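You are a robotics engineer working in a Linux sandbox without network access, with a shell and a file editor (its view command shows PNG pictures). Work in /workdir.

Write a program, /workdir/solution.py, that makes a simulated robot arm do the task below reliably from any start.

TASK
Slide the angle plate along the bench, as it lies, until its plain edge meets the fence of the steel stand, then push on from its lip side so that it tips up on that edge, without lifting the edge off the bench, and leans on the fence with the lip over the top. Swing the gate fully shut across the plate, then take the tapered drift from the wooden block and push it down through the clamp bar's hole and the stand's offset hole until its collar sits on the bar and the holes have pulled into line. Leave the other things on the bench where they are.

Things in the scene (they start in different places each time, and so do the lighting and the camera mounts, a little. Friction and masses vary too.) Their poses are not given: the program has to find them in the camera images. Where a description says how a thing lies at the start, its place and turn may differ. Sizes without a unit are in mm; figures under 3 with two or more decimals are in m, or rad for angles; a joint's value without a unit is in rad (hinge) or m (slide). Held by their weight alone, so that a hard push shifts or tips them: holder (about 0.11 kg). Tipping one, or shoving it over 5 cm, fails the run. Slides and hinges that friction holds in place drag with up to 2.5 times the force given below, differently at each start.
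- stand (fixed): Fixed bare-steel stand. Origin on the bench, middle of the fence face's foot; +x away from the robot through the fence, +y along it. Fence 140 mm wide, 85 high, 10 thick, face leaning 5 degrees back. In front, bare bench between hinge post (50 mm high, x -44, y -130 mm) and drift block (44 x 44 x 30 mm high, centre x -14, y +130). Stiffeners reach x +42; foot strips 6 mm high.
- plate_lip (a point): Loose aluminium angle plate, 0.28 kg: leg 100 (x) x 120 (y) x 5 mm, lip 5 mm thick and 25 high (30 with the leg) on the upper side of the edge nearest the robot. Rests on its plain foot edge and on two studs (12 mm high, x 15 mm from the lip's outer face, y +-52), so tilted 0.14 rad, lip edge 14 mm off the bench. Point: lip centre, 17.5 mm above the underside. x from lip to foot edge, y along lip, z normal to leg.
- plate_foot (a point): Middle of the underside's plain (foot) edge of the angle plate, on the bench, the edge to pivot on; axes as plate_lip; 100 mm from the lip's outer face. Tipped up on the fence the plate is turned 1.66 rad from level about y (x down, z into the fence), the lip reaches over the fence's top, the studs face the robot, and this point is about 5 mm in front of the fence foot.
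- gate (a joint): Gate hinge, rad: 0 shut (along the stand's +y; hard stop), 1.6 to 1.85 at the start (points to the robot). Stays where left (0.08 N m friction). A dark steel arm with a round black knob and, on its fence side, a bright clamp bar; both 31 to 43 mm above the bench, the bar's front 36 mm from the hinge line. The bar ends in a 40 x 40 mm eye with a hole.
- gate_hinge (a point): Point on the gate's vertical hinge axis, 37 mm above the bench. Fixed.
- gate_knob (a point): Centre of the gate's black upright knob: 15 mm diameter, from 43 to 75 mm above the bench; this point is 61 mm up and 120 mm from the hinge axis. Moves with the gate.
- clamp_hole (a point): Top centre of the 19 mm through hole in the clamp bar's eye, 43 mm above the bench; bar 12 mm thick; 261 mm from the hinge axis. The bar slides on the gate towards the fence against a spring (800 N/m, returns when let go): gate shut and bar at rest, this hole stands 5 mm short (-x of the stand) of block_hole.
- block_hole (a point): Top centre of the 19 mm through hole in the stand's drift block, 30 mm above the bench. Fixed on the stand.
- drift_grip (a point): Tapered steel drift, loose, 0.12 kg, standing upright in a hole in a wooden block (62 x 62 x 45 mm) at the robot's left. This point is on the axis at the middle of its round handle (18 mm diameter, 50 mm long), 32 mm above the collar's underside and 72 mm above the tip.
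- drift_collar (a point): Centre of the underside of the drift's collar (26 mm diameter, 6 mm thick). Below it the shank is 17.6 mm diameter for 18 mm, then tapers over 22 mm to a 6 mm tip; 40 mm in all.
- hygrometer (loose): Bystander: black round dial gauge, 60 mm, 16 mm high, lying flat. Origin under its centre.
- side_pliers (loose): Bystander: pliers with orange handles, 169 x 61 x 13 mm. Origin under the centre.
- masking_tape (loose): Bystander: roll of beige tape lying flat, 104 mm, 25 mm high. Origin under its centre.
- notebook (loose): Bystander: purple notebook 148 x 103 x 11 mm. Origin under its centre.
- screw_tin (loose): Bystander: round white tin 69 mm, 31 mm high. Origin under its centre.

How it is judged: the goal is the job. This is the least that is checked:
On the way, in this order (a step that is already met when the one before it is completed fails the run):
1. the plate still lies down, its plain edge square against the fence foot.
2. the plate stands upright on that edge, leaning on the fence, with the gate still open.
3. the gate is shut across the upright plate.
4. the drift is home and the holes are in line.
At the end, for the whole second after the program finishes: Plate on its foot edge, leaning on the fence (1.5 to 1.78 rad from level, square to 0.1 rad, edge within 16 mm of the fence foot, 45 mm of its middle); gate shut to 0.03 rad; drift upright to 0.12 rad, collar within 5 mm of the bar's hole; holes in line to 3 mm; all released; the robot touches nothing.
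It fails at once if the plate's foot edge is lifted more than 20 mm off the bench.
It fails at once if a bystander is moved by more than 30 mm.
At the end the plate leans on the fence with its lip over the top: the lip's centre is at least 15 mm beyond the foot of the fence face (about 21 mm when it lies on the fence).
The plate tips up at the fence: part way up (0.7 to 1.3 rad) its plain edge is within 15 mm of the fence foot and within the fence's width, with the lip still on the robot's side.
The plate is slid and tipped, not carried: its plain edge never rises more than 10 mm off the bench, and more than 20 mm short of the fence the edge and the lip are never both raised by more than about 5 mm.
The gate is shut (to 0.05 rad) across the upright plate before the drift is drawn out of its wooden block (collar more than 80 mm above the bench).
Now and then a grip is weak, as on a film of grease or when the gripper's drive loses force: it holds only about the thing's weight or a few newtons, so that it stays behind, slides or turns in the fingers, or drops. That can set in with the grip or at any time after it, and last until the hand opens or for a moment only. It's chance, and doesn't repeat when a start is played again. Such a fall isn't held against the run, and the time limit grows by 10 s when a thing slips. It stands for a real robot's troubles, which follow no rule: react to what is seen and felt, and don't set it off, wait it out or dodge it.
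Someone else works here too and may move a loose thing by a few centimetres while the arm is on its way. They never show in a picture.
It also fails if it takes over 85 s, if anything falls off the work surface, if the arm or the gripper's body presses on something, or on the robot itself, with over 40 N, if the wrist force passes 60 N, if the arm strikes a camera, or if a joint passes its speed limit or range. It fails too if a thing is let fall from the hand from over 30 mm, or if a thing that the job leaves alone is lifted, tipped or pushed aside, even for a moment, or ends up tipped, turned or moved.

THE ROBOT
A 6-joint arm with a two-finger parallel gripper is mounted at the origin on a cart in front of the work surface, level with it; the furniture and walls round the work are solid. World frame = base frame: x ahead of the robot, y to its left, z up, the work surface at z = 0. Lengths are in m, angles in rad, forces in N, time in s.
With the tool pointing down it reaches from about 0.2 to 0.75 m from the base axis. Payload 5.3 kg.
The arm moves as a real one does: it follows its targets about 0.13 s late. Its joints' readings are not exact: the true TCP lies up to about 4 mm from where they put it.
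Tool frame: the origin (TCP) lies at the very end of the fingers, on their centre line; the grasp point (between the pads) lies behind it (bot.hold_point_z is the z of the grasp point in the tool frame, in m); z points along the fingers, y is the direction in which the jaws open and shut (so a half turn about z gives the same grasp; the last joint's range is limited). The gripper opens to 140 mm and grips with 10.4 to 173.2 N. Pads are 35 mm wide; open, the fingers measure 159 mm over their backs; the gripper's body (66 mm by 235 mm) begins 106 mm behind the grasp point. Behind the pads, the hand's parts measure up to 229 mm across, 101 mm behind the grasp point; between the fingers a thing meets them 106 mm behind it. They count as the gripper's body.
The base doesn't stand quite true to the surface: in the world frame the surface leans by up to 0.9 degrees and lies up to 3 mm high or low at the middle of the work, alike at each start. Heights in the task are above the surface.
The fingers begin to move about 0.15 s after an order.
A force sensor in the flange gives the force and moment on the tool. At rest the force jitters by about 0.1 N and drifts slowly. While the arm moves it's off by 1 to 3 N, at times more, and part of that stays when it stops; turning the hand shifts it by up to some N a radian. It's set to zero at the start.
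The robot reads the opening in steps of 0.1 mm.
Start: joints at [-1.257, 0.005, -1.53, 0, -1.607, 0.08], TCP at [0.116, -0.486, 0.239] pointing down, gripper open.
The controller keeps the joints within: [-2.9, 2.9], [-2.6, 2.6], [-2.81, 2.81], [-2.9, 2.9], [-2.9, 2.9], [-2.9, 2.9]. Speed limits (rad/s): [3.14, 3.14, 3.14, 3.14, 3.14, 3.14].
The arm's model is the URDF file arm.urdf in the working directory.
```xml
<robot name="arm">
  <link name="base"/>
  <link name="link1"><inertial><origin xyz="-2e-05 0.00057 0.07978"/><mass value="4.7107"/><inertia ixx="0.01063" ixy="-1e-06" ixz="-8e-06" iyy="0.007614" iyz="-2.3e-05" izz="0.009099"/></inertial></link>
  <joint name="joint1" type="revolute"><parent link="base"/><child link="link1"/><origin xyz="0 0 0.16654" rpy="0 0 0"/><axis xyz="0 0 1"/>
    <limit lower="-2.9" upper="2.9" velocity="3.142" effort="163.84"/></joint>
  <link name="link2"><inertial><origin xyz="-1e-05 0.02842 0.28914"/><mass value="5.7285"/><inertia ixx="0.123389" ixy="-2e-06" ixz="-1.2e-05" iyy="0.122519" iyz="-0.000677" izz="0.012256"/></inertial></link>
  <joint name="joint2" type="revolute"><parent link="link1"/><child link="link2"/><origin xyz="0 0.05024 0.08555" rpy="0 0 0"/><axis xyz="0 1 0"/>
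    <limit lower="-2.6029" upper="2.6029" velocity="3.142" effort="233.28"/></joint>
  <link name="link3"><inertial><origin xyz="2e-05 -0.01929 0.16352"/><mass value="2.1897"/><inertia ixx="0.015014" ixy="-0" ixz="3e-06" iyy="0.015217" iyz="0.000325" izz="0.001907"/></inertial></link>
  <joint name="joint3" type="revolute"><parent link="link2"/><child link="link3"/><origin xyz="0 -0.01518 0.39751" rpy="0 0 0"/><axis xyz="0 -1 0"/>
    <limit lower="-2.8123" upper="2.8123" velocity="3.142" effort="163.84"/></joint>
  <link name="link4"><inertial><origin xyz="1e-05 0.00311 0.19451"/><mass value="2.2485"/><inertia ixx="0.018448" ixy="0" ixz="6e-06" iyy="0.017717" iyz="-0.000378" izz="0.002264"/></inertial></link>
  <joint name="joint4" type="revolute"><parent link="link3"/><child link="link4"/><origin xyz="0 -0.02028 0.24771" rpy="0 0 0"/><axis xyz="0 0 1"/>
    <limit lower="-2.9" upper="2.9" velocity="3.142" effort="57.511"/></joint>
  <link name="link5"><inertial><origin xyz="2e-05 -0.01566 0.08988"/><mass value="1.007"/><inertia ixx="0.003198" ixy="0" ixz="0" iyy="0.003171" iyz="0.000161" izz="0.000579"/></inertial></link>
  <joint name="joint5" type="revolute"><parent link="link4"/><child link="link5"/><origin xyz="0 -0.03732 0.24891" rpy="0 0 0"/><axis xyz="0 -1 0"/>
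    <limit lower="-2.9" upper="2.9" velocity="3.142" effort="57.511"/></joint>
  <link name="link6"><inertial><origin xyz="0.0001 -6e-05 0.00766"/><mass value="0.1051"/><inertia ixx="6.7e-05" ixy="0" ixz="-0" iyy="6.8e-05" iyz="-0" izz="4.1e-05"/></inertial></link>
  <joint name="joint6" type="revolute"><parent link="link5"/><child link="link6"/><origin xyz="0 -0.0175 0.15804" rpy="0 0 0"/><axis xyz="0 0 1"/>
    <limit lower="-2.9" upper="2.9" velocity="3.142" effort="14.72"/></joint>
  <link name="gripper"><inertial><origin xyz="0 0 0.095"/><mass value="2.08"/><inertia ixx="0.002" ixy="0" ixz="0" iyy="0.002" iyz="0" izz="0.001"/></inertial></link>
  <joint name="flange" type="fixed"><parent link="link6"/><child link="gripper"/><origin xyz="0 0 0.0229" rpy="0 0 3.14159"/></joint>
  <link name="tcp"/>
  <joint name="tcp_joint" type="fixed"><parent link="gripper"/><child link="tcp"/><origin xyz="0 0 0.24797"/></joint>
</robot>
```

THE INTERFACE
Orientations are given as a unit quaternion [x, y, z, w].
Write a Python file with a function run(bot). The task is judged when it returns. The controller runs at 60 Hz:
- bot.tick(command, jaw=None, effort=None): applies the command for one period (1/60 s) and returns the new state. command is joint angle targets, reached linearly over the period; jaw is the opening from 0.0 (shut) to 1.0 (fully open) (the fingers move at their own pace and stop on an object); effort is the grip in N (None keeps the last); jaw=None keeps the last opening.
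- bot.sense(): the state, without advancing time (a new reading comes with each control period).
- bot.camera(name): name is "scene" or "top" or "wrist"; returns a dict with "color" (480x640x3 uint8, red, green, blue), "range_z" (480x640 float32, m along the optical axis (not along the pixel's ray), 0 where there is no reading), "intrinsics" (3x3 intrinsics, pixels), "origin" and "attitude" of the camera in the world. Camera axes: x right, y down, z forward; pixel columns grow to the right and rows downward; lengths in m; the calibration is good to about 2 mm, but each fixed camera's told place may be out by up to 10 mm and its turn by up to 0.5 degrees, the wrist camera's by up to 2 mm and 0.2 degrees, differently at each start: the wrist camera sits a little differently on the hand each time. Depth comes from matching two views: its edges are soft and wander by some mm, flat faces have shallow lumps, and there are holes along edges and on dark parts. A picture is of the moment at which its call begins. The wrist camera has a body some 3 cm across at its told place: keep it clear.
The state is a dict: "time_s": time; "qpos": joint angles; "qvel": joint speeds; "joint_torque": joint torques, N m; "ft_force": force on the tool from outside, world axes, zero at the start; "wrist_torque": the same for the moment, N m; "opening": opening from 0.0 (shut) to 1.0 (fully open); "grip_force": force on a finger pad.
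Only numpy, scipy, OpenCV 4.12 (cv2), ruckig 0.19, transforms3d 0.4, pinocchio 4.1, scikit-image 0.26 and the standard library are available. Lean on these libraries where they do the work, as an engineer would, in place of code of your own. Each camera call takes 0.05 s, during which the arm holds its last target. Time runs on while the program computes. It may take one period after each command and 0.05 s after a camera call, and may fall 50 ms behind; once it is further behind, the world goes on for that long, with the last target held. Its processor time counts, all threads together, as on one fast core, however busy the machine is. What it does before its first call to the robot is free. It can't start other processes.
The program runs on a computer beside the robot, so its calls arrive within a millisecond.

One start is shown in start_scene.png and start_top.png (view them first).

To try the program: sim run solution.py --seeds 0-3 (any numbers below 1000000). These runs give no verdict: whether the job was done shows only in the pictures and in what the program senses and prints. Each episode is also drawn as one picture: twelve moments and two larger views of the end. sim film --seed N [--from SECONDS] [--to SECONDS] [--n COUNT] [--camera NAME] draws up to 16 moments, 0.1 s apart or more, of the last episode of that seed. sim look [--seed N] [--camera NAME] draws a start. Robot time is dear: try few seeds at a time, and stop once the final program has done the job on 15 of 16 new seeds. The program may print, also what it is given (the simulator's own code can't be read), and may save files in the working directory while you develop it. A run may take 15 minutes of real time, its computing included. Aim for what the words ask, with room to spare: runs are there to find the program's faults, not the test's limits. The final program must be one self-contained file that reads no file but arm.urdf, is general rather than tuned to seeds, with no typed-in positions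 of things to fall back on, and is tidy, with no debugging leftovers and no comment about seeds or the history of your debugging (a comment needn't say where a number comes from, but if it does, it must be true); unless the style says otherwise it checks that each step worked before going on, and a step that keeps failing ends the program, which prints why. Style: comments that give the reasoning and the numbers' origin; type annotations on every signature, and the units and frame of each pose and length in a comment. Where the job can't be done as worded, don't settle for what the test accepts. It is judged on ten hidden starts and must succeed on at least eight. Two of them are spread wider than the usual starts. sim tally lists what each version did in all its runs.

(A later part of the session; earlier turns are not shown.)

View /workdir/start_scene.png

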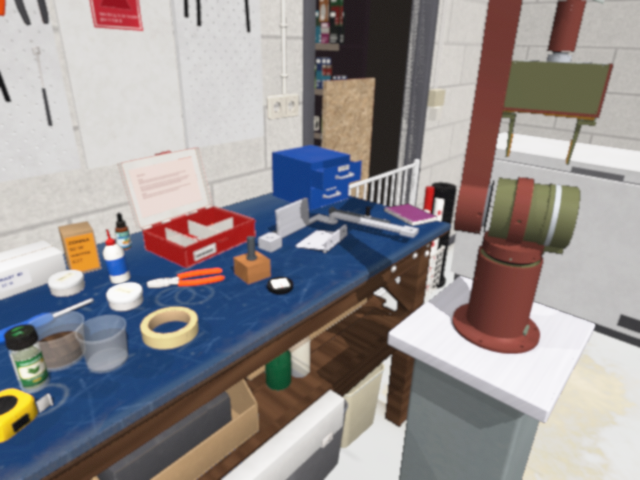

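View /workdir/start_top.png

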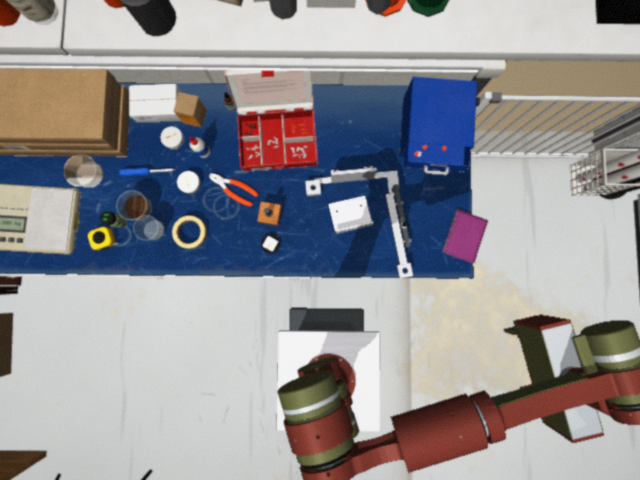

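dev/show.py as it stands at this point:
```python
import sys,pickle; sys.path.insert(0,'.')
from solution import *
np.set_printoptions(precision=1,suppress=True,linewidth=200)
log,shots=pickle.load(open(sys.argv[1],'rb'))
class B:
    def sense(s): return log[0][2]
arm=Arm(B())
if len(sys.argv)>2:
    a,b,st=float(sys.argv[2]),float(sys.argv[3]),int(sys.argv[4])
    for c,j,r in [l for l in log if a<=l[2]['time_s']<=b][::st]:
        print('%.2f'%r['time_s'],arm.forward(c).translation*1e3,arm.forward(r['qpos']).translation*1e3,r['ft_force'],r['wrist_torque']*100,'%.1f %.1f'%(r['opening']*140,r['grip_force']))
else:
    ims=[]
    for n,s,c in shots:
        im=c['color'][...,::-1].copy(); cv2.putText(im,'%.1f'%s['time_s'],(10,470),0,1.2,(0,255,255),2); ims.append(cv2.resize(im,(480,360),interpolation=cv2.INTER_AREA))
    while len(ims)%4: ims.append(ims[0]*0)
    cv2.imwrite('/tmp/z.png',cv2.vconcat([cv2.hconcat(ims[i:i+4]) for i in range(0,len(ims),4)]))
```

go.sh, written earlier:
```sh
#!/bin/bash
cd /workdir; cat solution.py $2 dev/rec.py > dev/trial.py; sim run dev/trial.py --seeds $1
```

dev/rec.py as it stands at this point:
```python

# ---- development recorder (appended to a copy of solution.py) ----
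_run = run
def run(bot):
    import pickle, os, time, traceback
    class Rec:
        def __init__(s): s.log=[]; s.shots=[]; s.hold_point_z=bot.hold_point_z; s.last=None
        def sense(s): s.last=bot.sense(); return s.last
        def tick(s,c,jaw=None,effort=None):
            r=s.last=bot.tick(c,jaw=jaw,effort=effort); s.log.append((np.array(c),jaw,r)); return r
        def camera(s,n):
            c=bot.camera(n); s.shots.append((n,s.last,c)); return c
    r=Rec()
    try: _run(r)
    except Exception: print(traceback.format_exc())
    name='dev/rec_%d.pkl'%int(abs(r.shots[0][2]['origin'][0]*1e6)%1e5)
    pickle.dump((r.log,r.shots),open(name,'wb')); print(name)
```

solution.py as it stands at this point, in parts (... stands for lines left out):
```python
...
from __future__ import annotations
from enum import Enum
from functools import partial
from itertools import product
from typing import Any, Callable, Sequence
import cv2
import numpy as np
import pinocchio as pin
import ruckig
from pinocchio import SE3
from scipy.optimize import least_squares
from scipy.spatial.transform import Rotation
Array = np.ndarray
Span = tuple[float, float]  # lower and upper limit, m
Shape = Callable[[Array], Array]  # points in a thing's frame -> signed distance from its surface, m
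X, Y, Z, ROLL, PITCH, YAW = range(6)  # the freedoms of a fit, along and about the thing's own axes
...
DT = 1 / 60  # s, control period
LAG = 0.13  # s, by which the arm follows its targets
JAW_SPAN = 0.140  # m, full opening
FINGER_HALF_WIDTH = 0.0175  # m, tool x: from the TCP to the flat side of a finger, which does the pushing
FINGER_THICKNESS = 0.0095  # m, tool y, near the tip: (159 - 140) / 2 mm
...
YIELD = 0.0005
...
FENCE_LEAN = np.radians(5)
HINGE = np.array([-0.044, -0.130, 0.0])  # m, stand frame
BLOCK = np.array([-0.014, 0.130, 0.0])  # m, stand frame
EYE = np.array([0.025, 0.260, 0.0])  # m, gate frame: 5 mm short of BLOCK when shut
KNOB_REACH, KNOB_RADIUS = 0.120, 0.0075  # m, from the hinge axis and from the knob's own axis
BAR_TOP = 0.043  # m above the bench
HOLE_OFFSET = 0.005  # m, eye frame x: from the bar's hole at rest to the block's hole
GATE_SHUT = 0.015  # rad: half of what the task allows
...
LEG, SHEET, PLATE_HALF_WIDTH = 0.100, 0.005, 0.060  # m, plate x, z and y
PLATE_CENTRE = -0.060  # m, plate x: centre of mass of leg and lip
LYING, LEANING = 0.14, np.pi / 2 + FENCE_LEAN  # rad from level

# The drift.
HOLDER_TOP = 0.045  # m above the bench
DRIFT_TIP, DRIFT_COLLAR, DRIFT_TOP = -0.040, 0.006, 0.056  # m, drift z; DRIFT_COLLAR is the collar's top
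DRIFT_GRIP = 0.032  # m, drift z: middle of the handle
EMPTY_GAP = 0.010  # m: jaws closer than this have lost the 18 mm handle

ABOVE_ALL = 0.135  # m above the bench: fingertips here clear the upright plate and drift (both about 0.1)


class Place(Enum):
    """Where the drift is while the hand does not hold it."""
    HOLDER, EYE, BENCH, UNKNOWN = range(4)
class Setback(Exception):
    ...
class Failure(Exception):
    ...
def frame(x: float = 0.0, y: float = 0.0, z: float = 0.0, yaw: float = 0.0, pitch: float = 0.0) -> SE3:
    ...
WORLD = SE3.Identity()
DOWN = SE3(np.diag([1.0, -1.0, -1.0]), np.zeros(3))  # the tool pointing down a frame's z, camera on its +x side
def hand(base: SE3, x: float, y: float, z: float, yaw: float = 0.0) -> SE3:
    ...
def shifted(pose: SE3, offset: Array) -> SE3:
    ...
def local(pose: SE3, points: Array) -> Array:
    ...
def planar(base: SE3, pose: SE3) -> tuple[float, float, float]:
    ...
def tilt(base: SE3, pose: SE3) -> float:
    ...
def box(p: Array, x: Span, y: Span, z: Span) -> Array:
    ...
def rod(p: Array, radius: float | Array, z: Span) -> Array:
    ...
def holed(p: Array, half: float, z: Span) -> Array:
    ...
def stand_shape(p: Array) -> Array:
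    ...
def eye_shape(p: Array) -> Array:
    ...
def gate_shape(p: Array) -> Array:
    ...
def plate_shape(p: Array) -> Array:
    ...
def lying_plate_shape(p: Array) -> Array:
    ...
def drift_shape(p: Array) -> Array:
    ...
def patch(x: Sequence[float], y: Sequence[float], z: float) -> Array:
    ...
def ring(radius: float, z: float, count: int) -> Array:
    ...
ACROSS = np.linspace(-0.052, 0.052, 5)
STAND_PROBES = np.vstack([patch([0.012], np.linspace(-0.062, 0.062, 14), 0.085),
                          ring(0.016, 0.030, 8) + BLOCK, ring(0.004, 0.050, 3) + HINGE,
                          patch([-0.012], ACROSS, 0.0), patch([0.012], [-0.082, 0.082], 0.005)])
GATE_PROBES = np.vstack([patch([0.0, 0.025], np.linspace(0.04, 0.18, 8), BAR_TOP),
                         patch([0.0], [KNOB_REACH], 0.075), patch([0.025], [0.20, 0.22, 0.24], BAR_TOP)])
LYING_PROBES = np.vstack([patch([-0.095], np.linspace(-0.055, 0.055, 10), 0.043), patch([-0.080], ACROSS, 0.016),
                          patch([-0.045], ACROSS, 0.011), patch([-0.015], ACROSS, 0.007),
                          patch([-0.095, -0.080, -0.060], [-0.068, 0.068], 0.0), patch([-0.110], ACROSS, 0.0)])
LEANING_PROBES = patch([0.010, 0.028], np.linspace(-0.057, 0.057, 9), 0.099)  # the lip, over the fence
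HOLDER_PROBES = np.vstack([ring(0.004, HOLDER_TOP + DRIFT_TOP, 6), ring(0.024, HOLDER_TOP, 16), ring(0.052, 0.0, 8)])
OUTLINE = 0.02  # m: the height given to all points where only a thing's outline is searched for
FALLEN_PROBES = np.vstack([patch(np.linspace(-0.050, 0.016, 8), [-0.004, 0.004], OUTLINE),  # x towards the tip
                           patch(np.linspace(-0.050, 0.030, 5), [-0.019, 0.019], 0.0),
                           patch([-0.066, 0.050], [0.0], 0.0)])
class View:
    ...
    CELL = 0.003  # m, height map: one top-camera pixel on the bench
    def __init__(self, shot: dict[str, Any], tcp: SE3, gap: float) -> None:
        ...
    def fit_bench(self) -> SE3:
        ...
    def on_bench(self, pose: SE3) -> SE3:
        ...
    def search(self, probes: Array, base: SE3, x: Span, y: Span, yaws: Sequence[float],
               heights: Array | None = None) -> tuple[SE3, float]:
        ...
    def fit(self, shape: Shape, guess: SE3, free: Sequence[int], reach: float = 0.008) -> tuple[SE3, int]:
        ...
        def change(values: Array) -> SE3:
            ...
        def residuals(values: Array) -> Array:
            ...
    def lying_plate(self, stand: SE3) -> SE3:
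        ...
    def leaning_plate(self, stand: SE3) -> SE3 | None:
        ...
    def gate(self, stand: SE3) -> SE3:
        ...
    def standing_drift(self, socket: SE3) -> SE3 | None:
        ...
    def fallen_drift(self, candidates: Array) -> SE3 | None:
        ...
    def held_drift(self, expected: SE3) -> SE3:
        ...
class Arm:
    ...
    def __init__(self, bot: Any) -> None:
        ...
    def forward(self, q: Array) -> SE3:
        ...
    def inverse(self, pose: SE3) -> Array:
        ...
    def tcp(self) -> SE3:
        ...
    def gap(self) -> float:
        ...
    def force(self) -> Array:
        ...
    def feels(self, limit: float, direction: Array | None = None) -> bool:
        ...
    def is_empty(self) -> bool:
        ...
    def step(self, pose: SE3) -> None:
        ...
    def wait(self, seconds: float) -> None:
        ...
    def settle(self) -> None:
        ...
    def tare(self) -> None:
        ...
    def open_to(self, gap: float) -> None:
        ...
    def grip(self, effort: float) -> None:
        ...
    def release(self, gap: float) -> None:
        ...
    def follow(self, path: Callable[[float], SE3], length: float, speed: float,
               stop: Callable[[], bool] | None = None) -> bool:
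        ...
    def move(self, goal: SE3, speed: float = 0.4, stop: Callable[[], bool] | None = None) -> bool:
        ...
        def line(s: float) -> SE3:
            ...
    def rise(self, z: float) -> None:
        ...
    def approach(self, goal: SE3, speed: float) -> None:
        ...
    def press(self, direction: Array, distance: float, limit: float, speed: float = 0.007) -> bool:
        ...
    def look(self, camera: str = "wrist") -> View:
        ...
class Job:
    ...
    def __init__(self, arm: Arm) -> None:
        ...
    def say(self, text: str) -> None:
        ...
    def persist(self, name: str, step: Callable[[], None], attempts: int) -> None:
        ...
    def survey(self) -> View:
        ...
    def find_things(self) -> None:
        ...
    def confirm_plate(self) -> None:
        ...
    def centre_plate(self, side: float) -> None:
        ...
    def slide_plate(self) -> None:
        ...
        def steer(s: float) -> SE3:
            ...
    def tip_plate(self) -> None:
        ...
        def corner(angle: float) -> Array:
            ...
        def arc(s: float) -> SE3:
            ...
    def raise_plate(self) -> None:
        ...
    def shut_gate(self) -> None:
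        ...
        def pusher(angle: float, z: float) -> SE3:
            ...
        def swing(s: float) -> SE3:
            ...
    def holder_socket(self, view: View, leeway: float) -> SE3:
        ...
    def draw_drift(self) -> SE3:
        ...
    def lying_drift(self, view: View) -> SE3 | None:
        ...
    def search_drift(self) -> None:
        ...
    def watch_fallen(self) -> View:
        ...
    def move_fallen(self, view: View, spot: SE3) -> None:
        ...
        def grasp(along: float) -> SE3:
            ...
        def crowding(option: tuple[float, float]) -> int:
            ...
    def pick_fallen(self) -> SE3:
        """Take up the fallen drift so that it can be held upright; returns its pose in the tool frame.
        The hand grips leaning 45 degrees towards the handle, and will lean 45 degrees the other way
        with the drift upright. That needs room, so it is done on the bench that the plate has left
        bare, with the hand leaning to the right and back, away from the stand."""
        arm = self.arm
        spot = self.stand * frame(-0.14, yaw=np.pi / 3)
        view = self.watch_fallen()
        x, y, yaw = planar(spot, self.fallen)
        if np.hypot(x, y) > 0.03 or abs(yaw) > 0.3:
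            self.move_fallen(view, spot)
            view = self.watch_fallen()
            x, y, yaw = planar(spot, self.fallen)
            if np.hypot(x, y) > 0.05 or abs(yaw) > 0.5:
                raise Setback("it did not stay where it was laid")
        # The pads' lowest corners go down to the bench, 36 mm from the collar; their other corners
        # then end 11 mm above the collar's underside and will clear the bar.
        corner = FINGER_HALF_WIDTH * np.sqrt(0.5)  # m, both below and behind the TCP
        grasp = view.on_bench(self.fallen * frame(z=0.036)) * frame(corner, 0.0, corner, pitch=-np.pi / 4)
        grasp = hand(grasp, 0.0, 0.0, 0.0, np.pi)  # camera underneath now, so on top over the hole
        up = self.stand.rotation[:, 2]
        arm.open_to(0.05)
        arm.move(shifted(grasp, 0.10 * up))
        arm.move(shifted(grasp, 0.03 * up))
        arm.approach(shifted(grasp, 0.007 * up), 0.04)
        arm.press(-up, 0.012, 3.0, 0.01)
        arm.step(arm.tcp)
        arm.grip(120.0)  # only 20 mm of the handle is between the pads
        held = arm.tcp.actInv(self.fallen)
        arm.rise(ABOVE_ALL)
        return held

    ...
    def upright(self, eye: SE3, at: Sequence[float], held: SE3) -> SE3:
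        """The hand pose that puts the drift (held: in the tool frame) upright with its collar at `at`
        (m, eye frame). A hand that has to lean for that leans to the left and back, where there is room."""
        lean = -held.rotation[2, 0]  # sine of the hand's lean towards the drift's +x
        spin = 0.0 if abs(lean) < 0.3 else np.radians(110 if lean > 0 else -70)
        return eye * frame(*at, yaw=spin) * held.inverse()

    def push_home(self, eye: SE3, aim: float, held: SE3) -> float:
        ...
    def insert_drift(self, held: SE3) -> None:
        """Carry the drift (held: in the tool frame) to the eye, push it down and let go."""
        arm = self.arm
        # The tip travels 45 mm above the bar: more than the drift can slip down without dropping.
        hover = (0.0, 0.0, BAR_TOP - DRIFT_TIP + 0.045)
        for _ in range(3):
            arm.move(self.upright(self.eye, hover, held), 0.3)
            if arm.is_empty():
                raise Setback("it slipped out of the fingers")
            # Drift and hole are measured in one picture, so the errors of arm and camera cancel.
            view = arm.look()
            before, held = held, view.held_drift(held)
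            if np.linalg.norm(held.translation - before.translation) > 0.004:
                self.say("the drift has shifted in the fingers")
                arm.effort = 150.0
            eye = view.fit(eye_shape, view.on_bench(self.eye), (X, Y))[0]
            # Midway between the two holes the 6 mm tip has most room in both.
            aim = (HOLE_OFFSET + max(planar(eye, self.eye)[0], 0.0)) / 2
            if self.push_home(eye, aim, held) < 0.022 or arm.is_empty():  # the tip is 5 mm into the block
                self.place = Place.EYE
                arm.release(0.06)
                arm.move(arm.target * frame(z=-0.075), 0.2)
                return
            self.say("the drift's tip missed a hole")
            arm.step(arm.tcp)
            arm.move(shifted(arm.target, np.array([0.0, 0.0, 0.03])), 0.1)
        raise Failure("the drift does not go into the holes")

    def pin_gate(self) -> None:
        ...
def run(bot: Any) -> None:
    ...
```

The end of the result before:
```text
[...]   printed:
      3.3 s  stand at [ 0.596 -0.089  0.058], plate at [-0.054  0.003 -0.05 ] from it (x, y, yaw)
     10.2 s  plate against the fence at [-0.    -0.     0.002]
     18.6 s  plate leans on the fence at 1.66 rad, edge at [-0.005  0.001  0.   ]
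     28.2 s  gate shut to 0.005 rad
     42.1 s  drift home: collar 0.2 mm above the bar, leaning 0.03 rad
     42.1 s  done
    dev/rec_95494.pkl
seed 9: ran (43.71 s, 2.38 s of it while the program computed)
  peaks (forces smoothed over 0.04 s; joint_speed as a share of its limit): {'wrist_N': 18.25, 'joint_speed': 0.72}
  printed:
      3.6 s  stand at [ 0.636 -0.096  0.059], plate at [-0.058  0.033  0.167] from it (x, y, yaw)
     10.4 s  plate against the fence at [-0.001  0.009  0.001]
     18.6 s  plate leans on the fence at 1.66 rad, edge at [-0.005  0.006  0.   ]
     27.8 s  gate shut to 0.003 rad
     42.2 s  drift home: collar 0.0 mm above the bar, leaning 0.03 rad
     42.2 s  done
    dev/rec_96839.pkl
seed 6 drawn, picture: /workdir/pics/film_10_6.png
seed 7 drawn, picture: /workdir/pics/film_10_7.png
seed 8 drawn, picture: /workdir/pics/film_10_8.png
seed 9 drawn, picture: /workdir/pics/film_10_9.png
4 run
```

```bash
cd /workdir; sed -i 's/r=s.last=bot.tick(c,jaw=jaw,effort=effort)/jaw=globals().get("fault",lambda st,j:j)(s.last,jaw); r=s.last=bot.tick(c,jaw=jaw,effort=effort)/' dev/rec.py
mk(){ cat > dev/$1.py <<EOF

_f={'t':None}
def fault(st,jaw):
    if _f['t'] is None and st['grip_force']>50 and st['opening']>0.1: _f['t']=st['time_s']
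    if _f['t'] is not None and $2<=st['time_s']-_f['t']<$2+$3: return $4/140
    return jaw
EOF
}
mk f_mid 2.9 0.35 24; mk f_lift 0.2 1.2 22; mk f_short 2.8 0.06 19
python3 dev/show.py dev/rec_96839.pkl 31 38 12 | cut -c1-60,100-; dev/go.sh 9 dev/f_mid.py
```

```text
31.00 [492.6 356.8 104.8] [492.9 357.1 116. ] [-1.7  3.3  0.
31.20 [492.7 356.9  88.8] [492.7 356.9  99.1] [-2.2  3.4  0.
31.40 [492.8 357.   72.8] [492.7 356.9  82.3] [-2.6  3.   0.
31.60 [492.9 357.   62.9] [492.7 356.9  66.9] [-1.5  3.6 -0.
31.80 [492.9 357.   62.9] [492.8 357.   62.9] [-1.7  3.1 -0.
32.05 [492.6 357.4  62.8] [492.9 357.1  62.9] [-1.7  3.1 -0.
32.25 [492.6 357.4  62.8] [492.9 357.1  62.9] [-1.8  3.3 -0.
32.45 [492.6 357.4  62.8] [493.  357.   62.8] [-2.1  3.8  2.
32.65 [492.6 357.4  62.8] [493.  357.   62.8] [-1.7  3.1  2.
32.85 [492.5 357.3  70.1] [493.  357.   62.8] [-1.7  3.2  1.
33.05 [492.4 357.3  88.2] [490.4 354.8  70.1] [-1.6  3.1 -3.
33.25 [492.4 357.2  90.8] [492.3 356.4  87. ] [-1.5  3.4 -1.
33.50 [492.4 357.2  90.8] [492.5 356.6  90. ] [-1.6  3.1 -1.
33.70 [492.3 357.2 102.6] [492.4 356.5  92.8] [-1.1  3.4 -3.
33.90 [492.1 357.1 130.3] [492.6 356.6 114.6] [-0.4  2.2 -1.
34.10 [492.  357.  137.8] [493.  357.  136.3] [-1.3  3.  -0.
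34.30 [494.7 349.5 137.9] [492.2 356.8 138.1] [-2.1  2.8 -2.
34.50 [508.8 309.6 138.6] [499.9 339.4 141.2] [-2.7  6.2 -1.
34.70 [528.8 253.4 139.5] [517.4 288.3 141.7] [-1.4  4.1 -0.
34.90 [548.8 196.8 140.4] [538.2 231.2 142.8] [-2.7  2.  -2.
35.10 [568.9 140.3 141.4] [558.7 174.  143.4] [-2.1  3.7 -1.
35.30 [588.9  83.9 142.3] [577.1 116.5 146.2] [-1.3  4.2 -0.
35.50 [603.8  41.9 143. ] [595.8  63.  147.8] [-2.2  1.8 -2.
35.70 [607.   32.8 143.2] [605.7  34.7 147.3] [-0.9  2.1 -1.
35.90 [607.   32.8 143.2] [606.8  32.9 144.5] [-1.8  3.6 -1.
36.23 [607.   32.8 142.9] [606.9  32.9 143.1] [-1.7  3.4 -1.
36.43 [608.   33.  129.4] [607.   32.8 142. ] [-2.2  2.9  1.
36.63 [609.5  33.3 109.8] [609.3  33.1 123.2] [-2.1  2.5 -2.
36.83 [610.   33.4 103.2] [609.6  33.1 105.5] [-1.5  3.1 -2.
37.03 [610.   33.4 103.2] [610.   33.5 103.3] [-1.6  3.3 -1.
37.23 [610.1  33.5  99.6] [610.2  33.7 102.3] [-1.8  3.2 -0.
37.43 [610.1  33.5  95.2] [610.1  33.7  97.9] [-1.8  3.3 -0.
37.63 [610.2  33.5  90.8] [610.1  33.7  93.3] [-1.5  3.1 -1.
37.83 [610.2  33.5  86.4] [610.2  33.7  88.9] [-1.2  3.2 -1.
seed 9: ran (72.44 s, 2.21 s of it while the program computed)
  peaks (forces smoothed over 0.04 s; joint_speed as a share of its limit): {'wrist_N': 19.03, 'joint_speed': 0.72}
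  printed:
      2.6 s  stand at [ 0.636 -0.097  0.057], plate at [-0.059  0.033  0.166] from it (x, y, yaw)
      9.5 s  plate against the fence at [-0.001  0.008  0.003]
     17.8 s  plate leans on the fence at 1.66 rad, edge at [-0.005  0.005  0.   ]
     27.0 s  gate shut to 0.007 rad
     38.2 s  placing the drift: it is not in the eye
     71.0 s  drift home: collar 0.0 mm above the bar, leaning 0.03 rad
     71.0 s  done
    dev/rec_96839.pkl
seed 9 drawn, picture: /workdir/pics/film_11_9.png
1 run
```

```bash
cd /workdir; python3 dev/show.py dev/rec_96839.pkl; sim film --seed 9 --from 33.5 --to 71 --n 16; python3 dev/show.py dev/rec_96839.pkl 33.5 39 8;  python3 dev/show.py dev/rec_96839.pkl 55 70 15
```

View /tmp/z.png

```text
picture: /workdir/pics/part_0_9.png
33.51 [504.3 322.6 138.3] [497.2 348.1 141.2] [-2.3  5.9 -0.7] [29.2  4.4 -2. ] 17.0 60.0
33.64 [517.2 286.4 138.9] [506.3 320.2 141.1] [-1.9  4.8 -3.4] [11.1  3.6 -4. ] 17.0 60.0
33.77 [530.6 248.8 139.5] [519.1 283.4 141.7] [-1.7  2.8 -0. ] [-0.5 -1.9 -4.3] 17.0 60.0
33.91 [544.  211.1 140.1] [532.8 245.3 142.5] [-0.3  3.  -0.2] [-2.3 -3.2 -4.3] 17.0 60.0
34.04 [557.3 173.4 140.7] [546.9 207.4 143.2] [-2.   3.9 -0.9] [-2.2 -2.2 -2.1] 17.0 60.0
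34.17 [570.7 135.7 141.3] [560.  169.1 143.3] [-1.1  3.8 -1.1] [-1.7 -7.2 -2.2] 17.0 60.0
34.31 [584.1  98.  141.9] [572.2 130.7 145.2] [-2.1  3.2 -1.1] [-3.3  1.7 -3.6] 17.0 60.0
34.44 [596.6  62.7 142.5] [585.6  93.  146.9] [-2.   2.1 -0.7] [-6.4 -2.3 -2. ] 17.0 60.0
34.58 [604.7  40.1 142.9] [597.3  59.3 147.7] [-1.6  1.5 -0.5] [-20.6  -6.7  -3.2] 19.8 0.0
34.71 [607.1  33.1 143. ] [604.7  38.4 147.9] [-0.4  1.3  1.3] [-31.6 -11.3  -2.4] 23.7 0.0
34.84 [607.2  32.9 143. ] [606.8  33.3 145.9] [-1.7  2.9 -0.4] [-8.4 -6.6 -4.3] 23.9 0.0
34.98 [607.2  32.9 143. ] [607.   33.1 144.2] [-1.6  3.7 -0.2] [-2.2 -3.9 -4.1] 7.0 0.0
35.23 [607.2  32.9 143. ] [607.1  33.1 143. ] [-1.7  3.3 -0.2] [-2.  -3.5 -2.7] 0.4 0.0
35.37 [607.4  32.9 139.6] [607.1  33.  142.8] [-1.8  2.9  0. ] [-3.3 -3.9 -3.7] 0.4 0.0
35.50 [608.3  33.1 127.6] [607.4  32.9 140.9] [-2.8  3.1  1.7] [-3.4  3.1 -1.5] 0.4 0.0
35.63 [609.3  33.2 114.3] [609.3  33.2 128.7] [-2.1  2.9  0.2] [-1.2 -3.3 -3. ] 0.4 0.0
35.77 [610.   33.3 104.4] [609.6  33.3 114. ] [-1.9  3.5 -0.4] [-2.2 -3.  -1.6] 0.4 0.0
35.90 [610.1  33.3 103.1] [609.6  33.3 104.8] [-1.8  3.6 -1. ] [-3.6 -2.7 -2.6] 0.4 0.0
36.03 [610.1  33.3 103.1] [609.9  33.3 103.3] [-1.7  3.4 -0. ] [-3.  -4.1 -3.9] 0.4 0.0
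36.17 [610.   33.3 103.2] [610.1  33.3 103.2] [-1.3  3.4  0.2] [-2.8 -3.8 -2.9] 0.4 0.0
36.30 [610.   33.3 103.2] [610.1  33.3 103.2] [-1.6  3.3  0.1] [-3.3 -4.  -2.3] 7.0 0.0
36.43 [610.   33.3 103.2] [610.1  33.3 103.2] [-1.7  3.5 -0.2] [-3.5 -3.2 -2.4] 42.6 0.0
36.57 [610.   33.3 103.2] [610.1  33.3 103.2] [-2.   3.4  0.1] [-1.4 -3.1 -2.9] 58.9 0.0
36.70 [610.   33.3 104.2] [610.1  33.3 103.2] [-1.7  3.2  0.1] [-3.1 -2.7 -3.5] 59.9 0.0
36.83 [610.   33.2 115.6] [610.1  33.3 103.2] [-1.9  3.5  0. ] [-1.7 -2.9 -2.5] 60.0 0.0
36.97 [610.   33.1 139.9] [607.9  33.1 111.7] [-1.6  3.5 -2.9] [-5.2 -2.6 -3. ] 60.0 0.0
37.10 [609.9  32.9 164.6] [608.7  33.2 135.6] [-2.   3.7 -0.3] [-2.4 -6.9 -2.1] 60.0 0.0
37.23 [609.9  32.8 176.9] [609.5  33.3 158.9] [-1.7  3.7  0.6] [ 0.5 -6.7 -2.9] 60.0 0.0
37.37 [609.9  32.8 178.2] [609.7  32.9 172. ] [-1.4  3.   0.5] [-3.1 -4.9 -3. ] 60.0 0.0
37.50 [607.3  32.5 176.1] [609.6  32.7 175.6] [-1.5  3.3 -1.3] [-3.4 -2.3 -3. ] 60.0 0.0
37.63 [597.2  31.4 168.2] [605.3  32.2 177.1] [-1.3  2.9  0.5] [-2.3 -2.9 -2.8] 60.0 0.0
37.77 [588.2  30.3 161.1] [595.3  31.1 169.6] [-1.9  3.6 -0.5] [-3.1 -0.4 -3.1] 60.0 0.0
37.90 [586.8  30.1 160. ] [588.   30.2 163.6] [-2.7  3.2 -0.5] [-4.9  7.8 -1.7] 60.0 0.0
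38.03 [586.8  30.1 160. ] [586.8  30.1 161.4] [-1.5  3.1  0. ] [-3.2  1.2 -2.6] 60.0 0.0
38.17 [586.8  30.1 160. ] [586.7  30.1 160.6] [-1.6  3.6 -0.2] [-3.4  0.2 -2. ] 60.0 0.0
38.41 [586.   28.8 160.3] [586.6  30.1 160. ] [-1.2  3.3  0.2] [-3.5 -2.5 -3.9] 60.0 0.0
38.54 [579.5  17.3 163.1] [585.1  28.8 160.4] [-0.7  4.8 -0.9] [14.4 -8.6 -4.9] 60.0 0.0
38.67 [564.6  -8.9 169.6] [578.9  15.7 163.7] [-0.1  6.1 -0.6] [18.3 -9.2 -3.8] 60.0 0.0
38.81 [544.4 -44.5 178.5] [565.5 -12.2 170.8] [-0.6  5.2  0.2] [ 7.2 -4.7 -3.4] 60.0 0.0
38.94 [525.5 -77.7 186.7] [545.9 -47.6 179.8] [-3.2  2.3  0.5] [-8.6  2.7 -3.9] 60.0 0.0
55.15 [ 445.8 -108.1  137.8] [ 445.7 -108.   137.7] [-1.7  2.9 -0.6] [-2.5 -2.  -3. ] 50.0 0.0
55.40 [ 447.3 -108.8  137. ] [ 447.  -107.7  140.5] [-1.8  3.7  0. ] [ 1.8  2.2 -2. ] 50.0 0.0
55.65 [ 454.  -111.9  133.5] [ 451.7 -108.7  139.2] [-1.4  3.8 -0.4] [-16.3  -8.5  -1. ] 50.0 0.0
55.90 [ 462.7 -115.9  128.9] [ 459.9 -112.4  134.3] [0.9 1.3 0.4] [-63.1 -21.7  -1.8] 50.0 0.0
56.15 [ 471.5 -119.9  124.3] [ 468.5 -116.7  129.3] [ 0.3  0.9 -1. ] [-107.1   -9.5   -1.7] 50.0 0.0
56.40 [ 480.2 -123.9  119.6] [ 477.8 -121.5  128.6] [-1.6 -0.4 -0.4] [-125.3   31.1    6.7] 50.0 0.0
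56.65 [ 486.5 -126.8  116.3] [ 484.3 -123.9  120.6] [-2.2 -2.1 -2.1] [-154.1   59.3    0.9] 50.0 0.0
56.90 [ 487.8 -127.4  115.6] [ 488.1 -125.8  118.3] [-1.5 -1.4 -1.5] [-148.4   73.6   -3.3] 50.0 0.0
57.15 [ 487.9 -127.4  100.8] [ 488.4 -127.2  114.1] [-1.6 -1.6 -0.5] [-141.6   74.8   -0.6] 50.0 0.0
57.40 [ 488.3 -127.2   56.3] [ 488.9 -128.    79. ] [-0.7 -2.8 -1. ] [-149.4   77.5   -1.6] 50.0 0.0
57.65 [ 488.3 -127.1   45.6] [ 488.  -127.    47.4] [-1.7 -1.9 -2.3] [-155.6   80.2   -0.3] 50.0 0.0
57.90 [ 488.3 -127.1   45.3] [ 488.4 -127.2   45.8] [-1.5 -1.6 -1. ] [-146.3   73.6   -2. ] 50.0 0.0
58.15 [ 488.4 -127.1   36.2] [ 488.4 -127.4   40.9] [-1.5 -1.8 -1.2] [-146.6   76.7   -1.9] 50.0 0.0
58.40 [ 488.5 -127.    26.2] [ 488.4 -127.1   30.9] [-1.2 -2.  -1.3] [-146.4   76.4   -0.9] 50.0 0.0
58.65 [ 488.5 -127.    22.4] [ 488.4 -127.    22.9] [-1.5 -2.  -1.5] [-150.3   76.8   -2.3] 50.0 0.0
58.90 [ 488.5 -127.    19.9] [ 488.6 -127.1   21.1] [-1.3 -1.8 -1. ] [-147.7   75.7   -2.2] 50.0 0.0
59.15 [ 488.6 -127.    17.4] [ 488.5 -127.1   18.6] [-1.2 -1.8 -1.4] [-147.4   76.9   -2.3] 50.0 0.0
59.40 [ 488.6 -127.    14.9] [ 488.5 -127.    16. ] [-1.6 -1.7 -1.1] [-147.5   76.3   -2.5] 50.0 0.0
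59.65 [ 488.6 -127.    12.4] [ 488.6 -127.    13.5] [-1.3 -1.4 -1.1] [-147.8   74.7   -0.8] 50.0 0.0
59.90 [ 488.7 -126.9   12.7] [ 488.7 -126.8   12.5] [-3.2 -4.   5.8] [-73.3  77.3  19.3] 50.1 3.5
60.15 [ 488.7 -126.9   12.7] [ 488.9 -126.6   12.5] [-1.  -3.3  2.4] [-127.2   41.4  -25.1] 16.4 120.8
60.40 [ 488.7 -126.9   12.7] [ 488.9 -126.6   12.5] [-0.5 -3.7  2.6] [-127.6   31.6  -33.2] 16.4 121.2
60.65 [ 488.7 -126.9   30.6] [ 489.1 -126.9   13.2] [-0.9 -2.  -6. ] [-198.1   98.7   -7.6] 16.5 117.4
60.90 [ 488.7 -126.9   93.8] [ 488.1 -124.9   58.3] [-1.8 -0.6 -2.9] [-174.5   90.    -2.9] 16.5 117.4
61.15 [ 488.7 -126.9  133.3] [ 489.1 -126.   117.8] [-0.5 -2.6 -0.9] [-153.7   79.2   -2.8] 16.5 117.4
61.40 [ 489.1 -126.3  135.1] [ 488.4 -127.1  133.6] [-1.4 -1.6 -2.8] [-167.3   88.    -2.6] 16.5 117.4
61.65 [ 500.9 -110.8  137.2] [ 493.4 -121.7  138.1] [-2.6 -4.5 -2.6] [-178.8   85.3   -8.9] 16.5 117.4
61.90 [522.9 -81.8 141.2] [512.4 -96.3 141.9] [-1.7 -3.4 -2.1] [-109.9   61.2   -6. ] 16.5 117.4
62.15 [545.3 -52.3 145.2] [533.9 -66.8 146.1] [-0.5 -1.7 -0.9] [-35.3  50.   -1. ] 16.5 117.4
62.40 [567.7 -22.9 149.3] [558.1 -37.9 155. ] [-2.  -0.8 -1.1] [34.8 61.  -1.3] 16.5 117.4
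62.65 [590.    6.5 153.3] [579.6  -8.1 155.3] [-0.7  0.9 -0.2] [114.7  62.2   2.1] 16.5 117.4
62.90 [605.9  27.4 156.2] [600.8  19.5 158.7] [ 0.2  2.  -1.7] [185.1  70.6  10.7] 16.5 117.4
63.15 [607.6  29.7 156.5] [607.9  29.8 159.3] [-0.9  1.4 -0.7] [193.4  79.1   6.4] 16.5 117.4
63.40 [607.6  29.7 156.5] [607.7  29.5 157.5] [-0.7  1.2 -0.6] [188.3  79.7   3.1] 16.5 117.4
63.77 [608.   30.3 152. ] [607.6  29.6 156.2] [-0.6  0.8 -0. ] [186.4  76.4   2.9] 16.5 117.4
64.02 [609.8  33.8 128.1] [609.9  32.4 143.1] [-0.5  1.7 -0.5] [188.1  74.1   7.7] 16.5 117.4
64.27 [610.5  35.2 118.5] [610.4  35.  120.6] [-0.9  1.3 -1.9] [199.5  85.2   2.6] 16.5 117.4
64.52 [610.5  35.2 117.1] [610.6  35.2 118.7] [-0.5  1.1 -0.3] [188.2  79.7   2.5] 16.5 117.4
64.77 [610.6  35.3 111.7] [610.6  35.3 114.4] [-0.2  0.8  0.3] [188.9  79.4   4.2] 16.5 117.4
65.02 [610.7  35.3 106.3] [610.7  35.4 108.8] [-0.8  0.8 -0.2] [189.2  79.    2.5] 16.5 117.4
65.27 [610.8  35.4 100.9] [610.7  35.6 103.4] [-0.5  1.2 -0.1] [188.5  78.6   2.5] 16.5 117.4
65.52 [610.9  35.4  95.4] [610.8  35.7  97.9] [-0.6  1.7 -0.4] [190.9  79.5   3.6] 16.5 117.4
65.77 [610.9  35.6  90. ] [611.   36.   92.5] [-0.7  2.9  0.4] [211.2  81.2   9.4] 16.5 117.5
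66.02 [611.   36.   84.8] [611.6  36.5  87.5] [0.5 5.2 1.3] [235.5  33.4  57.1] 16.4 117.4
66.27 [611.4  36.6  79.9] [612.3  36.8  82.9] [3.  5.4 3. ] [214.7 -35.8 106.2] 16.4 117.4
66.52 [612.   37.1  76.6] [613.1  37.3  79. ] [4.  4.6 3.6] [195.8 -55.8 120.7] 16.4 117.3
66.77 [612.6  37.6  74.9] [613.4  37.6  76.2] [5.7 4.6 1.9] [224.3 -74.8 145.9] 16.4 117.3
67.02 [613.5  38.1  73.5] [613.5  37.7  74. ] [5.4 5.2 2.1] [226.2 -81.4 152.5] 16.4 117.3
67.27 [614.2  38.7  72. ] [613.8  37.3  73. ] [ 1.4  7.2 12.9] [ 69.  -89.   90.2] 16.4 117.3
67.52 [614.1  37.1  72.8] [614.4  37.   73. ] [-2.8  7.2 13.1] [68.6  5.9  6.1] 16.4 117.4
67.77 [614.1  37.1  72.8] [614.2  36.7  72.7] [-0.6  1.6  0.4] [168.   71.9   2.6] 56.0 0.0
68.02 [613.7  37.8  73.4] [614.2  36.7  72.7] [-0.4  1.5  0.8] [166.7  70.3   4.3] 60.0 0.0
68.27 [603.7  60.2  94.5] [609.   44.   76.2] [-0.3 -0.4 -1. ] [170.1  77.7  -3.7] 60.0 0.0
68.52 [591.6  87.1 119.8] [595.9  76.1 106.2] [0.3 1.6 1.6] [170.   72.3   3.2] 60.0 0.0
68.77 [590.7  88.8 121.7] [590.8  88.7 120. ] [-0.2  1.1  0.1] [165.8  72.6   1.5] 60.0 0.0
69.02 [590.3  82.3 126. ] [590.5  89.  126.6] [ 0.2  2.2 -1. ] [173.1  75.4   7.3] 60.0 0.0
69.27 [589.5  70.8 133.5] [589.7  77.9 134.5] [-0.9  0.3  0.9] [117.9  80.2  -2.5] 60.0 0.0
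69.52 [588.9  61.7 139.4] [588.6  67.9 140.2] [-0.9  3.3  0.8] [96.6 68.4  4.2] 60.0 0.0
69.77 [588.3  52.6 145.4] [584.4  57.5 141.6] [-2.4  2.5 -0.2] [66.1 71.1 -3.3] 60.0 0.0
```

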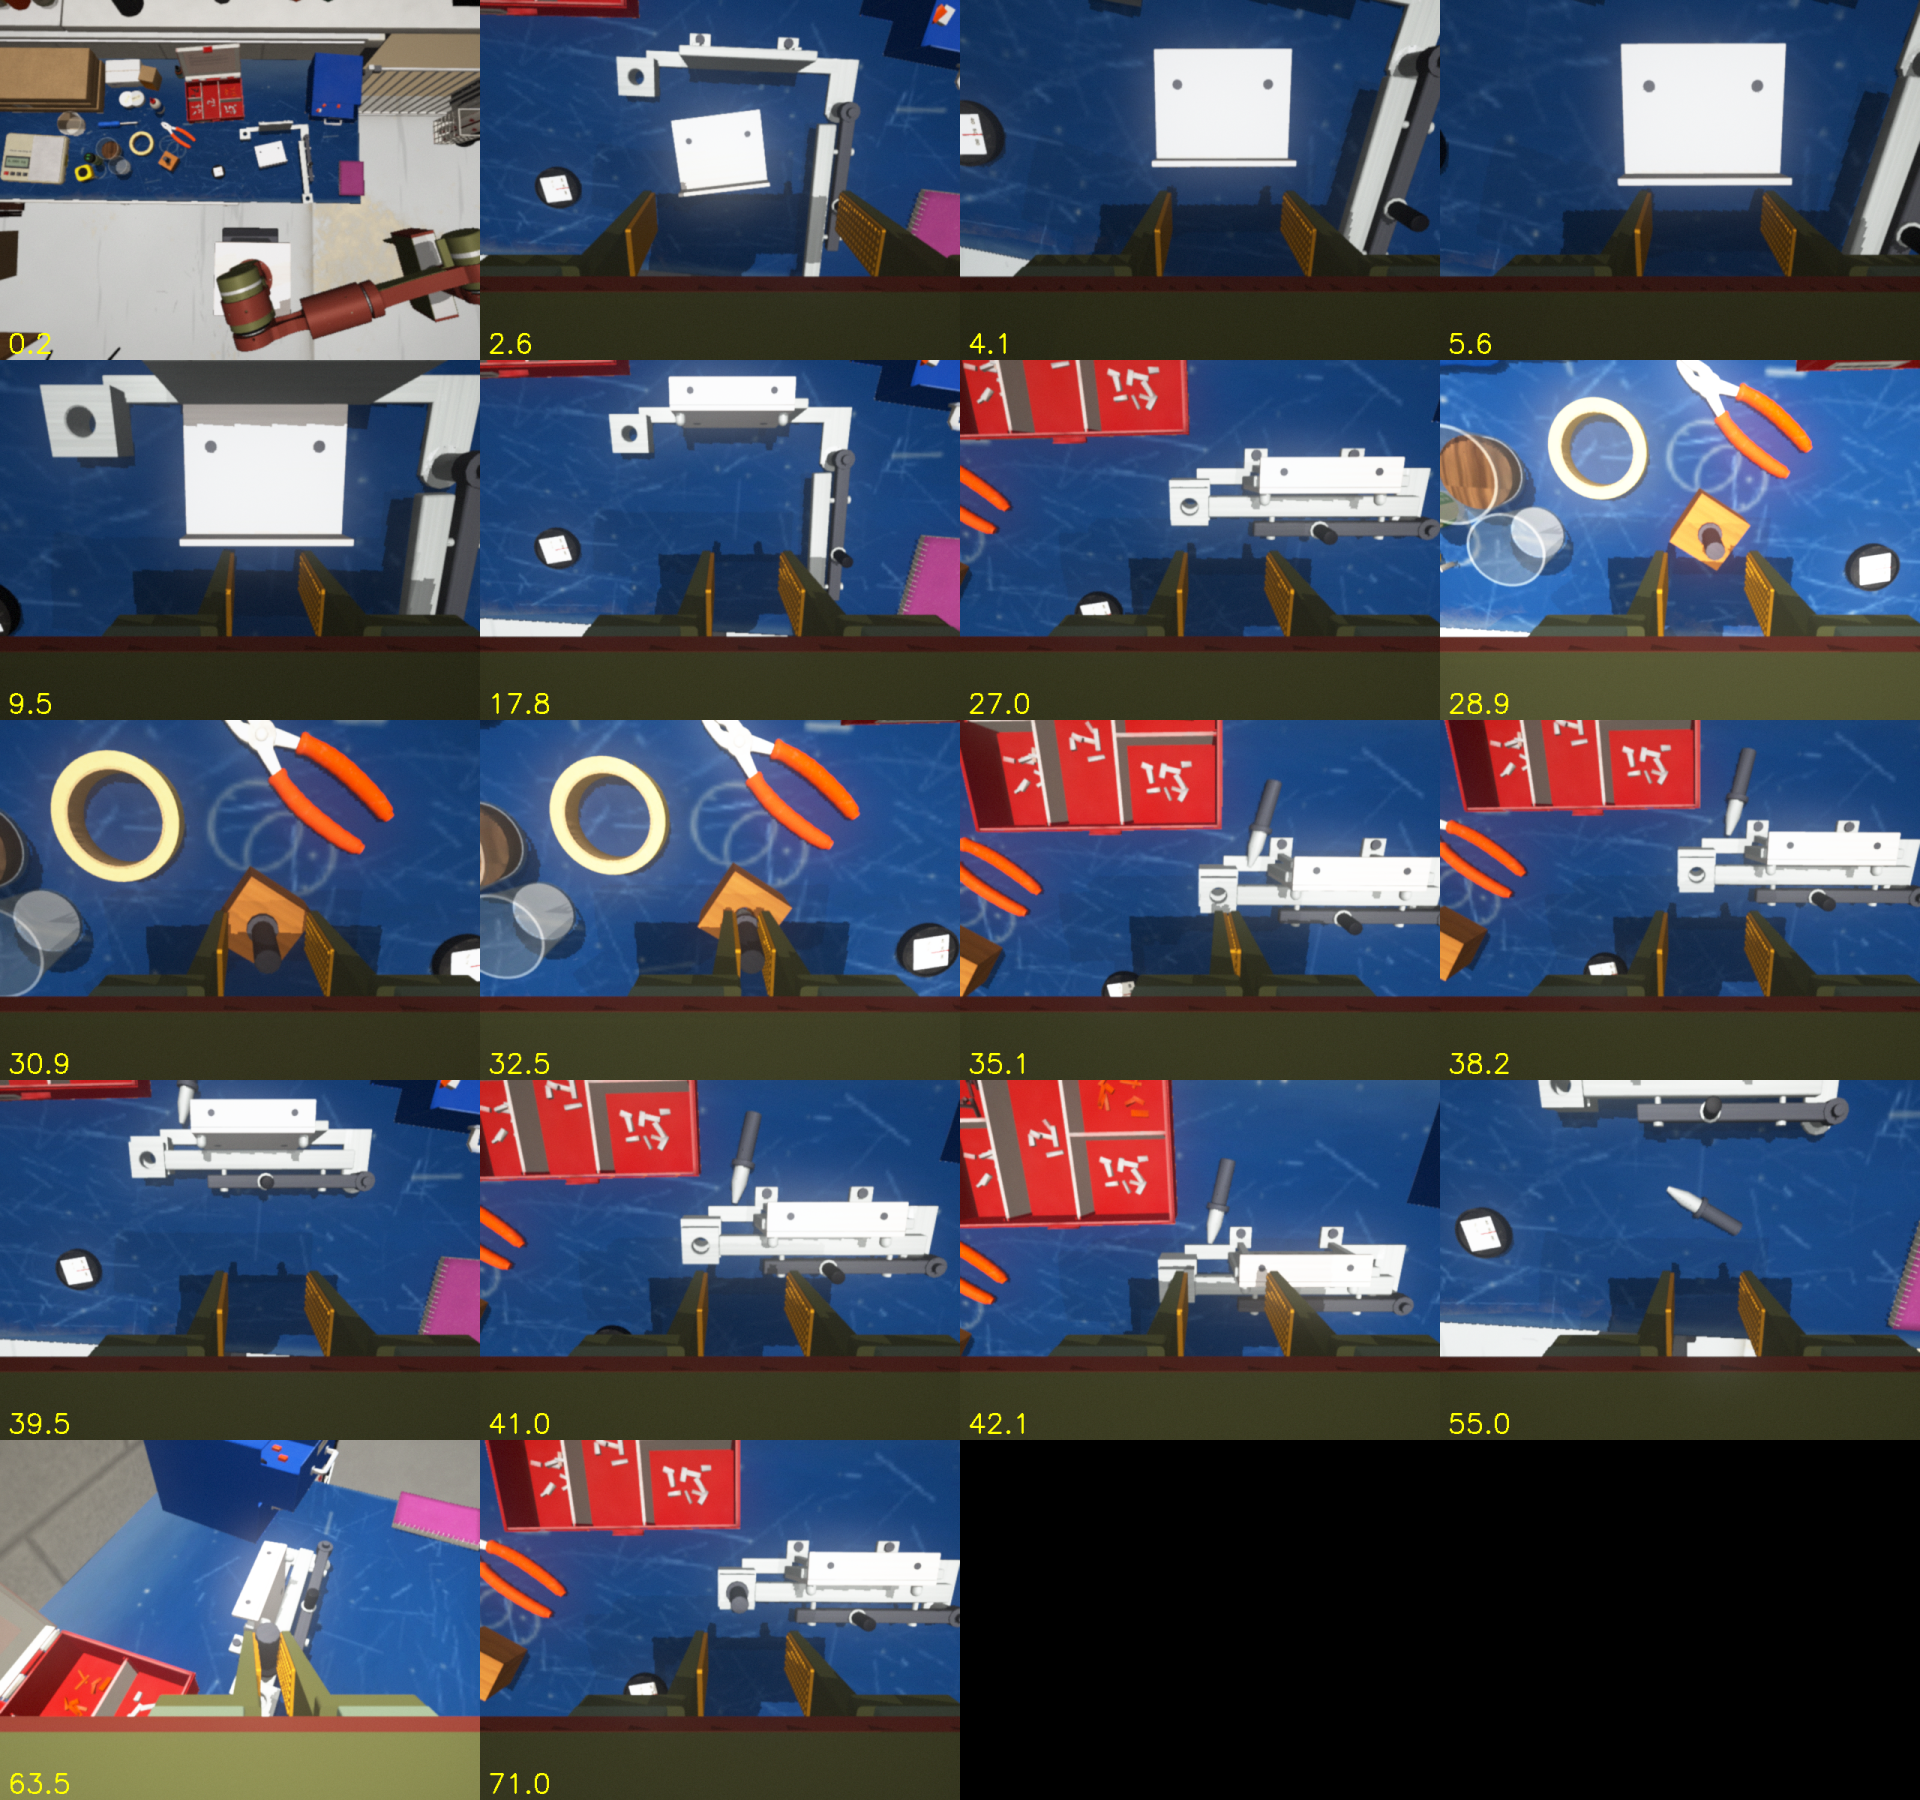

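```bash
cd /workdir; python3 - <<'EOF'
s=open('solution.py').read()
old=s[s.index("        # The tip travels 45 mm above"):s.index("            before, held = held, view.held_drift(held)")]
new='''        # The tip travels 45 mm above the bar: about as far as the drift can slip down without dropping.
        height = BAR_TOP - DRIFT_TIP + 0.045  # m, collar
        for _ in range(3):
            # A leaning hand would hide the hole, so it looks from beside it.
            aside = (-0.05, 0.015) if abs(held.rotation[2, 0]) > LEANING_HAND else (0.0, 0.0)
            arm.move(self.upright(self.eye, (*aside, height), held), 0.3)
            # Drift and hole are measured in one picture, so the errors of arm and camera cancel.
            view = arm.look()
            if arm.is_empty():
                raise Setback("it slipped out of the fingers")
'''
s=s.replace(old,new)
s=s.replace('''            if self.push_home(eye, aim, held) < 0.022''','''            if any(aside):
                arm.move(self.upright(eye, (aim, 0.0, height - 0.02), held), 0.15)
            if self.push_home(eye, aim, held) < 0.022''')
s=s.replace("spin = 0.0 if abs(lean) < 0.3 else np.radians(110 if lean > 0 else -70)","spin = np.radians(110 if lean > 0 else -70) if abs(lean) > LEANING_HAND else 0.0")
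s=s.replace("EMPTY_GAP = 0.010","LEANING_HAND = 0.3  # sine of the angle between hand and drift beyond which the hand counts as leaning\nEMPTY_GAP = 0.010")
s=s.replace('''        arm.approach(shifted(grasp, 0.007 * up), 0.04)
        arm.press(-up, 0.012, 3.0, 0.01)''','''        arm.approach(shifted(grasp, 0.005 * up), 0.04)
        arm.press(-up, 0.014, 3.0, 0.01)''')
open('solution.py','w').write(s)
EOF
python3 - <<'EOF'
import pickle,glob,numpy as np
for f in sorted(glob.glob('/workdir/dev/rec_*.pkl')):
    log,_=pickle.load(open(f,'rb'))
    g=np.array([r['grip_force'] for c,j,r in log if j==0 and 0.11<r['opening']<0.135]); print(f,len(g),np.percentile(g,[2,10,50]).round(1))
EOF
mk(){ cat > dev/$1.py <<EOF

_f={'t':None}
def fault(st,jaw):
    if _f['t'] is None and st['grip_force']>50 and st['opening']>0.1: _f['t']=st['time_s']
    if _f['t'] is not None and $2<=st['time_s']-_f['t']<$2+$3 and jaw==0: return $4/140
    return jaw
EOF
}
mk f_early 1.9 0.3 24; mk f_lift 0.2 1.2 22; mk f_short 2.2 0.05 19
cat >> dev/f_lift.py <<'EOF'
_slide=Job.slide_plate
def slide(self):
    if not hasattr(self,'did'):
        self.did=1; self.centre_plate(1.0); self.say(f"after side push {np.round(planar(self.stand,self.plate),3)}")
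        self.plate=self.plate*frame(0.02,0.02)
    _slide(self)
Job.slide_plate=slide
EOF
dev/go.sh 7 dev/f_lift.py; dev/go.sh 4 dev/f_early.py; dev/go.sh 10 dev/f_short.py
```

```text
/workdir/dev/rec_18052.pkl 418 [60. 60. 60.]
/workdir/dev/rec_18369.pkl 443 [60. 60. 60.]
/workdir/dev/rec_21069.pkl 505 [60. 60. 60.]
/workdir/dev/rec_22580.pkl 494 [60. 60. 60.]
/workdir/dev/rec_2711.pkl 453 [60. 60. 60.]
/workdir/dev/rec_7788.pkl 504 [60. 60. 60.]
/workdir/dev/rec_95494.pkl 429 [60. 60. 60.]
/workdir/dev/rec_96705.pkl 473 [60. 60. 60.]
/workdir/dev/rec_96839.pkl 989 [60. 60. 60.]
seed 7: ran (55.88 s, 1.77 s of it while the program computed)
  peaks (forces smoothed over 0.04 s; joint_speed as a share of its limit): {'wrist_N': 18.18, 'joint_speed': 0.75}
  printed:
      2.5 s  stand at [ 0.619 -0.118 -0.076], plate at [-0.069  0.029  0.134] from it (x, y, yaw)
      8.6 s  after side push [-0.066  0.006  0.133]
     10.1 s  sliding the plate: the plate is not where it was
     16.4 s  plate against the fence at [-0.    -0.     0.003]
     24.7 s  plate leans on the fence at 1.65 rad, edge at [-0.005 -0.001  0.   ]
     34.3 s  gate shut to 0.003 rad
     40.6 s  placing the drift: weak grip (28 mm of slip, 0 N on the pads)
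     54.3 s  drift home: collar 0.3 mm above the bar, leaning 0.02 rad
     54.3 s  done
    dev/rec_18369.pkl
seed 7 drawn, picture: /workdir/pics/film_12_7.png
1 run
seed 4: stopped at 85.00 s: out of time (85.0 s, 5.3 s of it while the program computed)
  peaks (forces smoothed over 0.04 s; joint_speed as a share of its limit): {'wrist_N': 19.65, 'joint_speed': 0.75}
  printed:
      2.4 s  stand at [ 0.606 -0.153 -0.108], plate at [-0.061 -0.001 -0.129] from it (x, y, yaw)
      9.1 s  plate against the fence at [-0.    -0.001  0.001]
     17.3 s  plate leans on the fence at 1.65 rad, edge at [-0.005  0.002  0.   ]
     26.7 s  gate shut to 0.001 rad
     35.6 s  placing the drift: it slipped out of the fingers
     44.6 s  placing the drift: the fingers met something on their way
     59.6 s  placing the drift: the fallen drift keeps rolling
     69.8 s  placing the drift: the fingers met something on their way
     80.3 s  placing the drift: the fingers met something on their way
seed 4 drawn, picture: /workdir/pics/film_13_4.png
1 run
seed 10: ran (44.47 s, 2.55 s of it while the program computed)
  peaks (forces smoothed over 0.04 s; joint_speed as a share of its limit): {'wrist_N': 18.03, 'joint_speed': 0.74}
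  printed:
      2.8 s  stand at [ 0.621 -0.081 -0.049], plate at [-0.072  0.009  0.028] from it (x, y, yaw)
     10.1 s  plate against the fence at [-0.001  0.001  0.001]
     18.3 s  plate leans on the fence at 1.65 rad, edge at [-0.009 -0.    -0.   ]
     28.1 s  gate shut to 0.003 rad
     42.9 s  drift home: collar -0.3 mm above the bar, leaning 0.02 rad
     42.9 s  done
    dev/rec_9613.pkl
seed 10 drawn, picture: /workdir/pics/film_14_10.png
1 run
```

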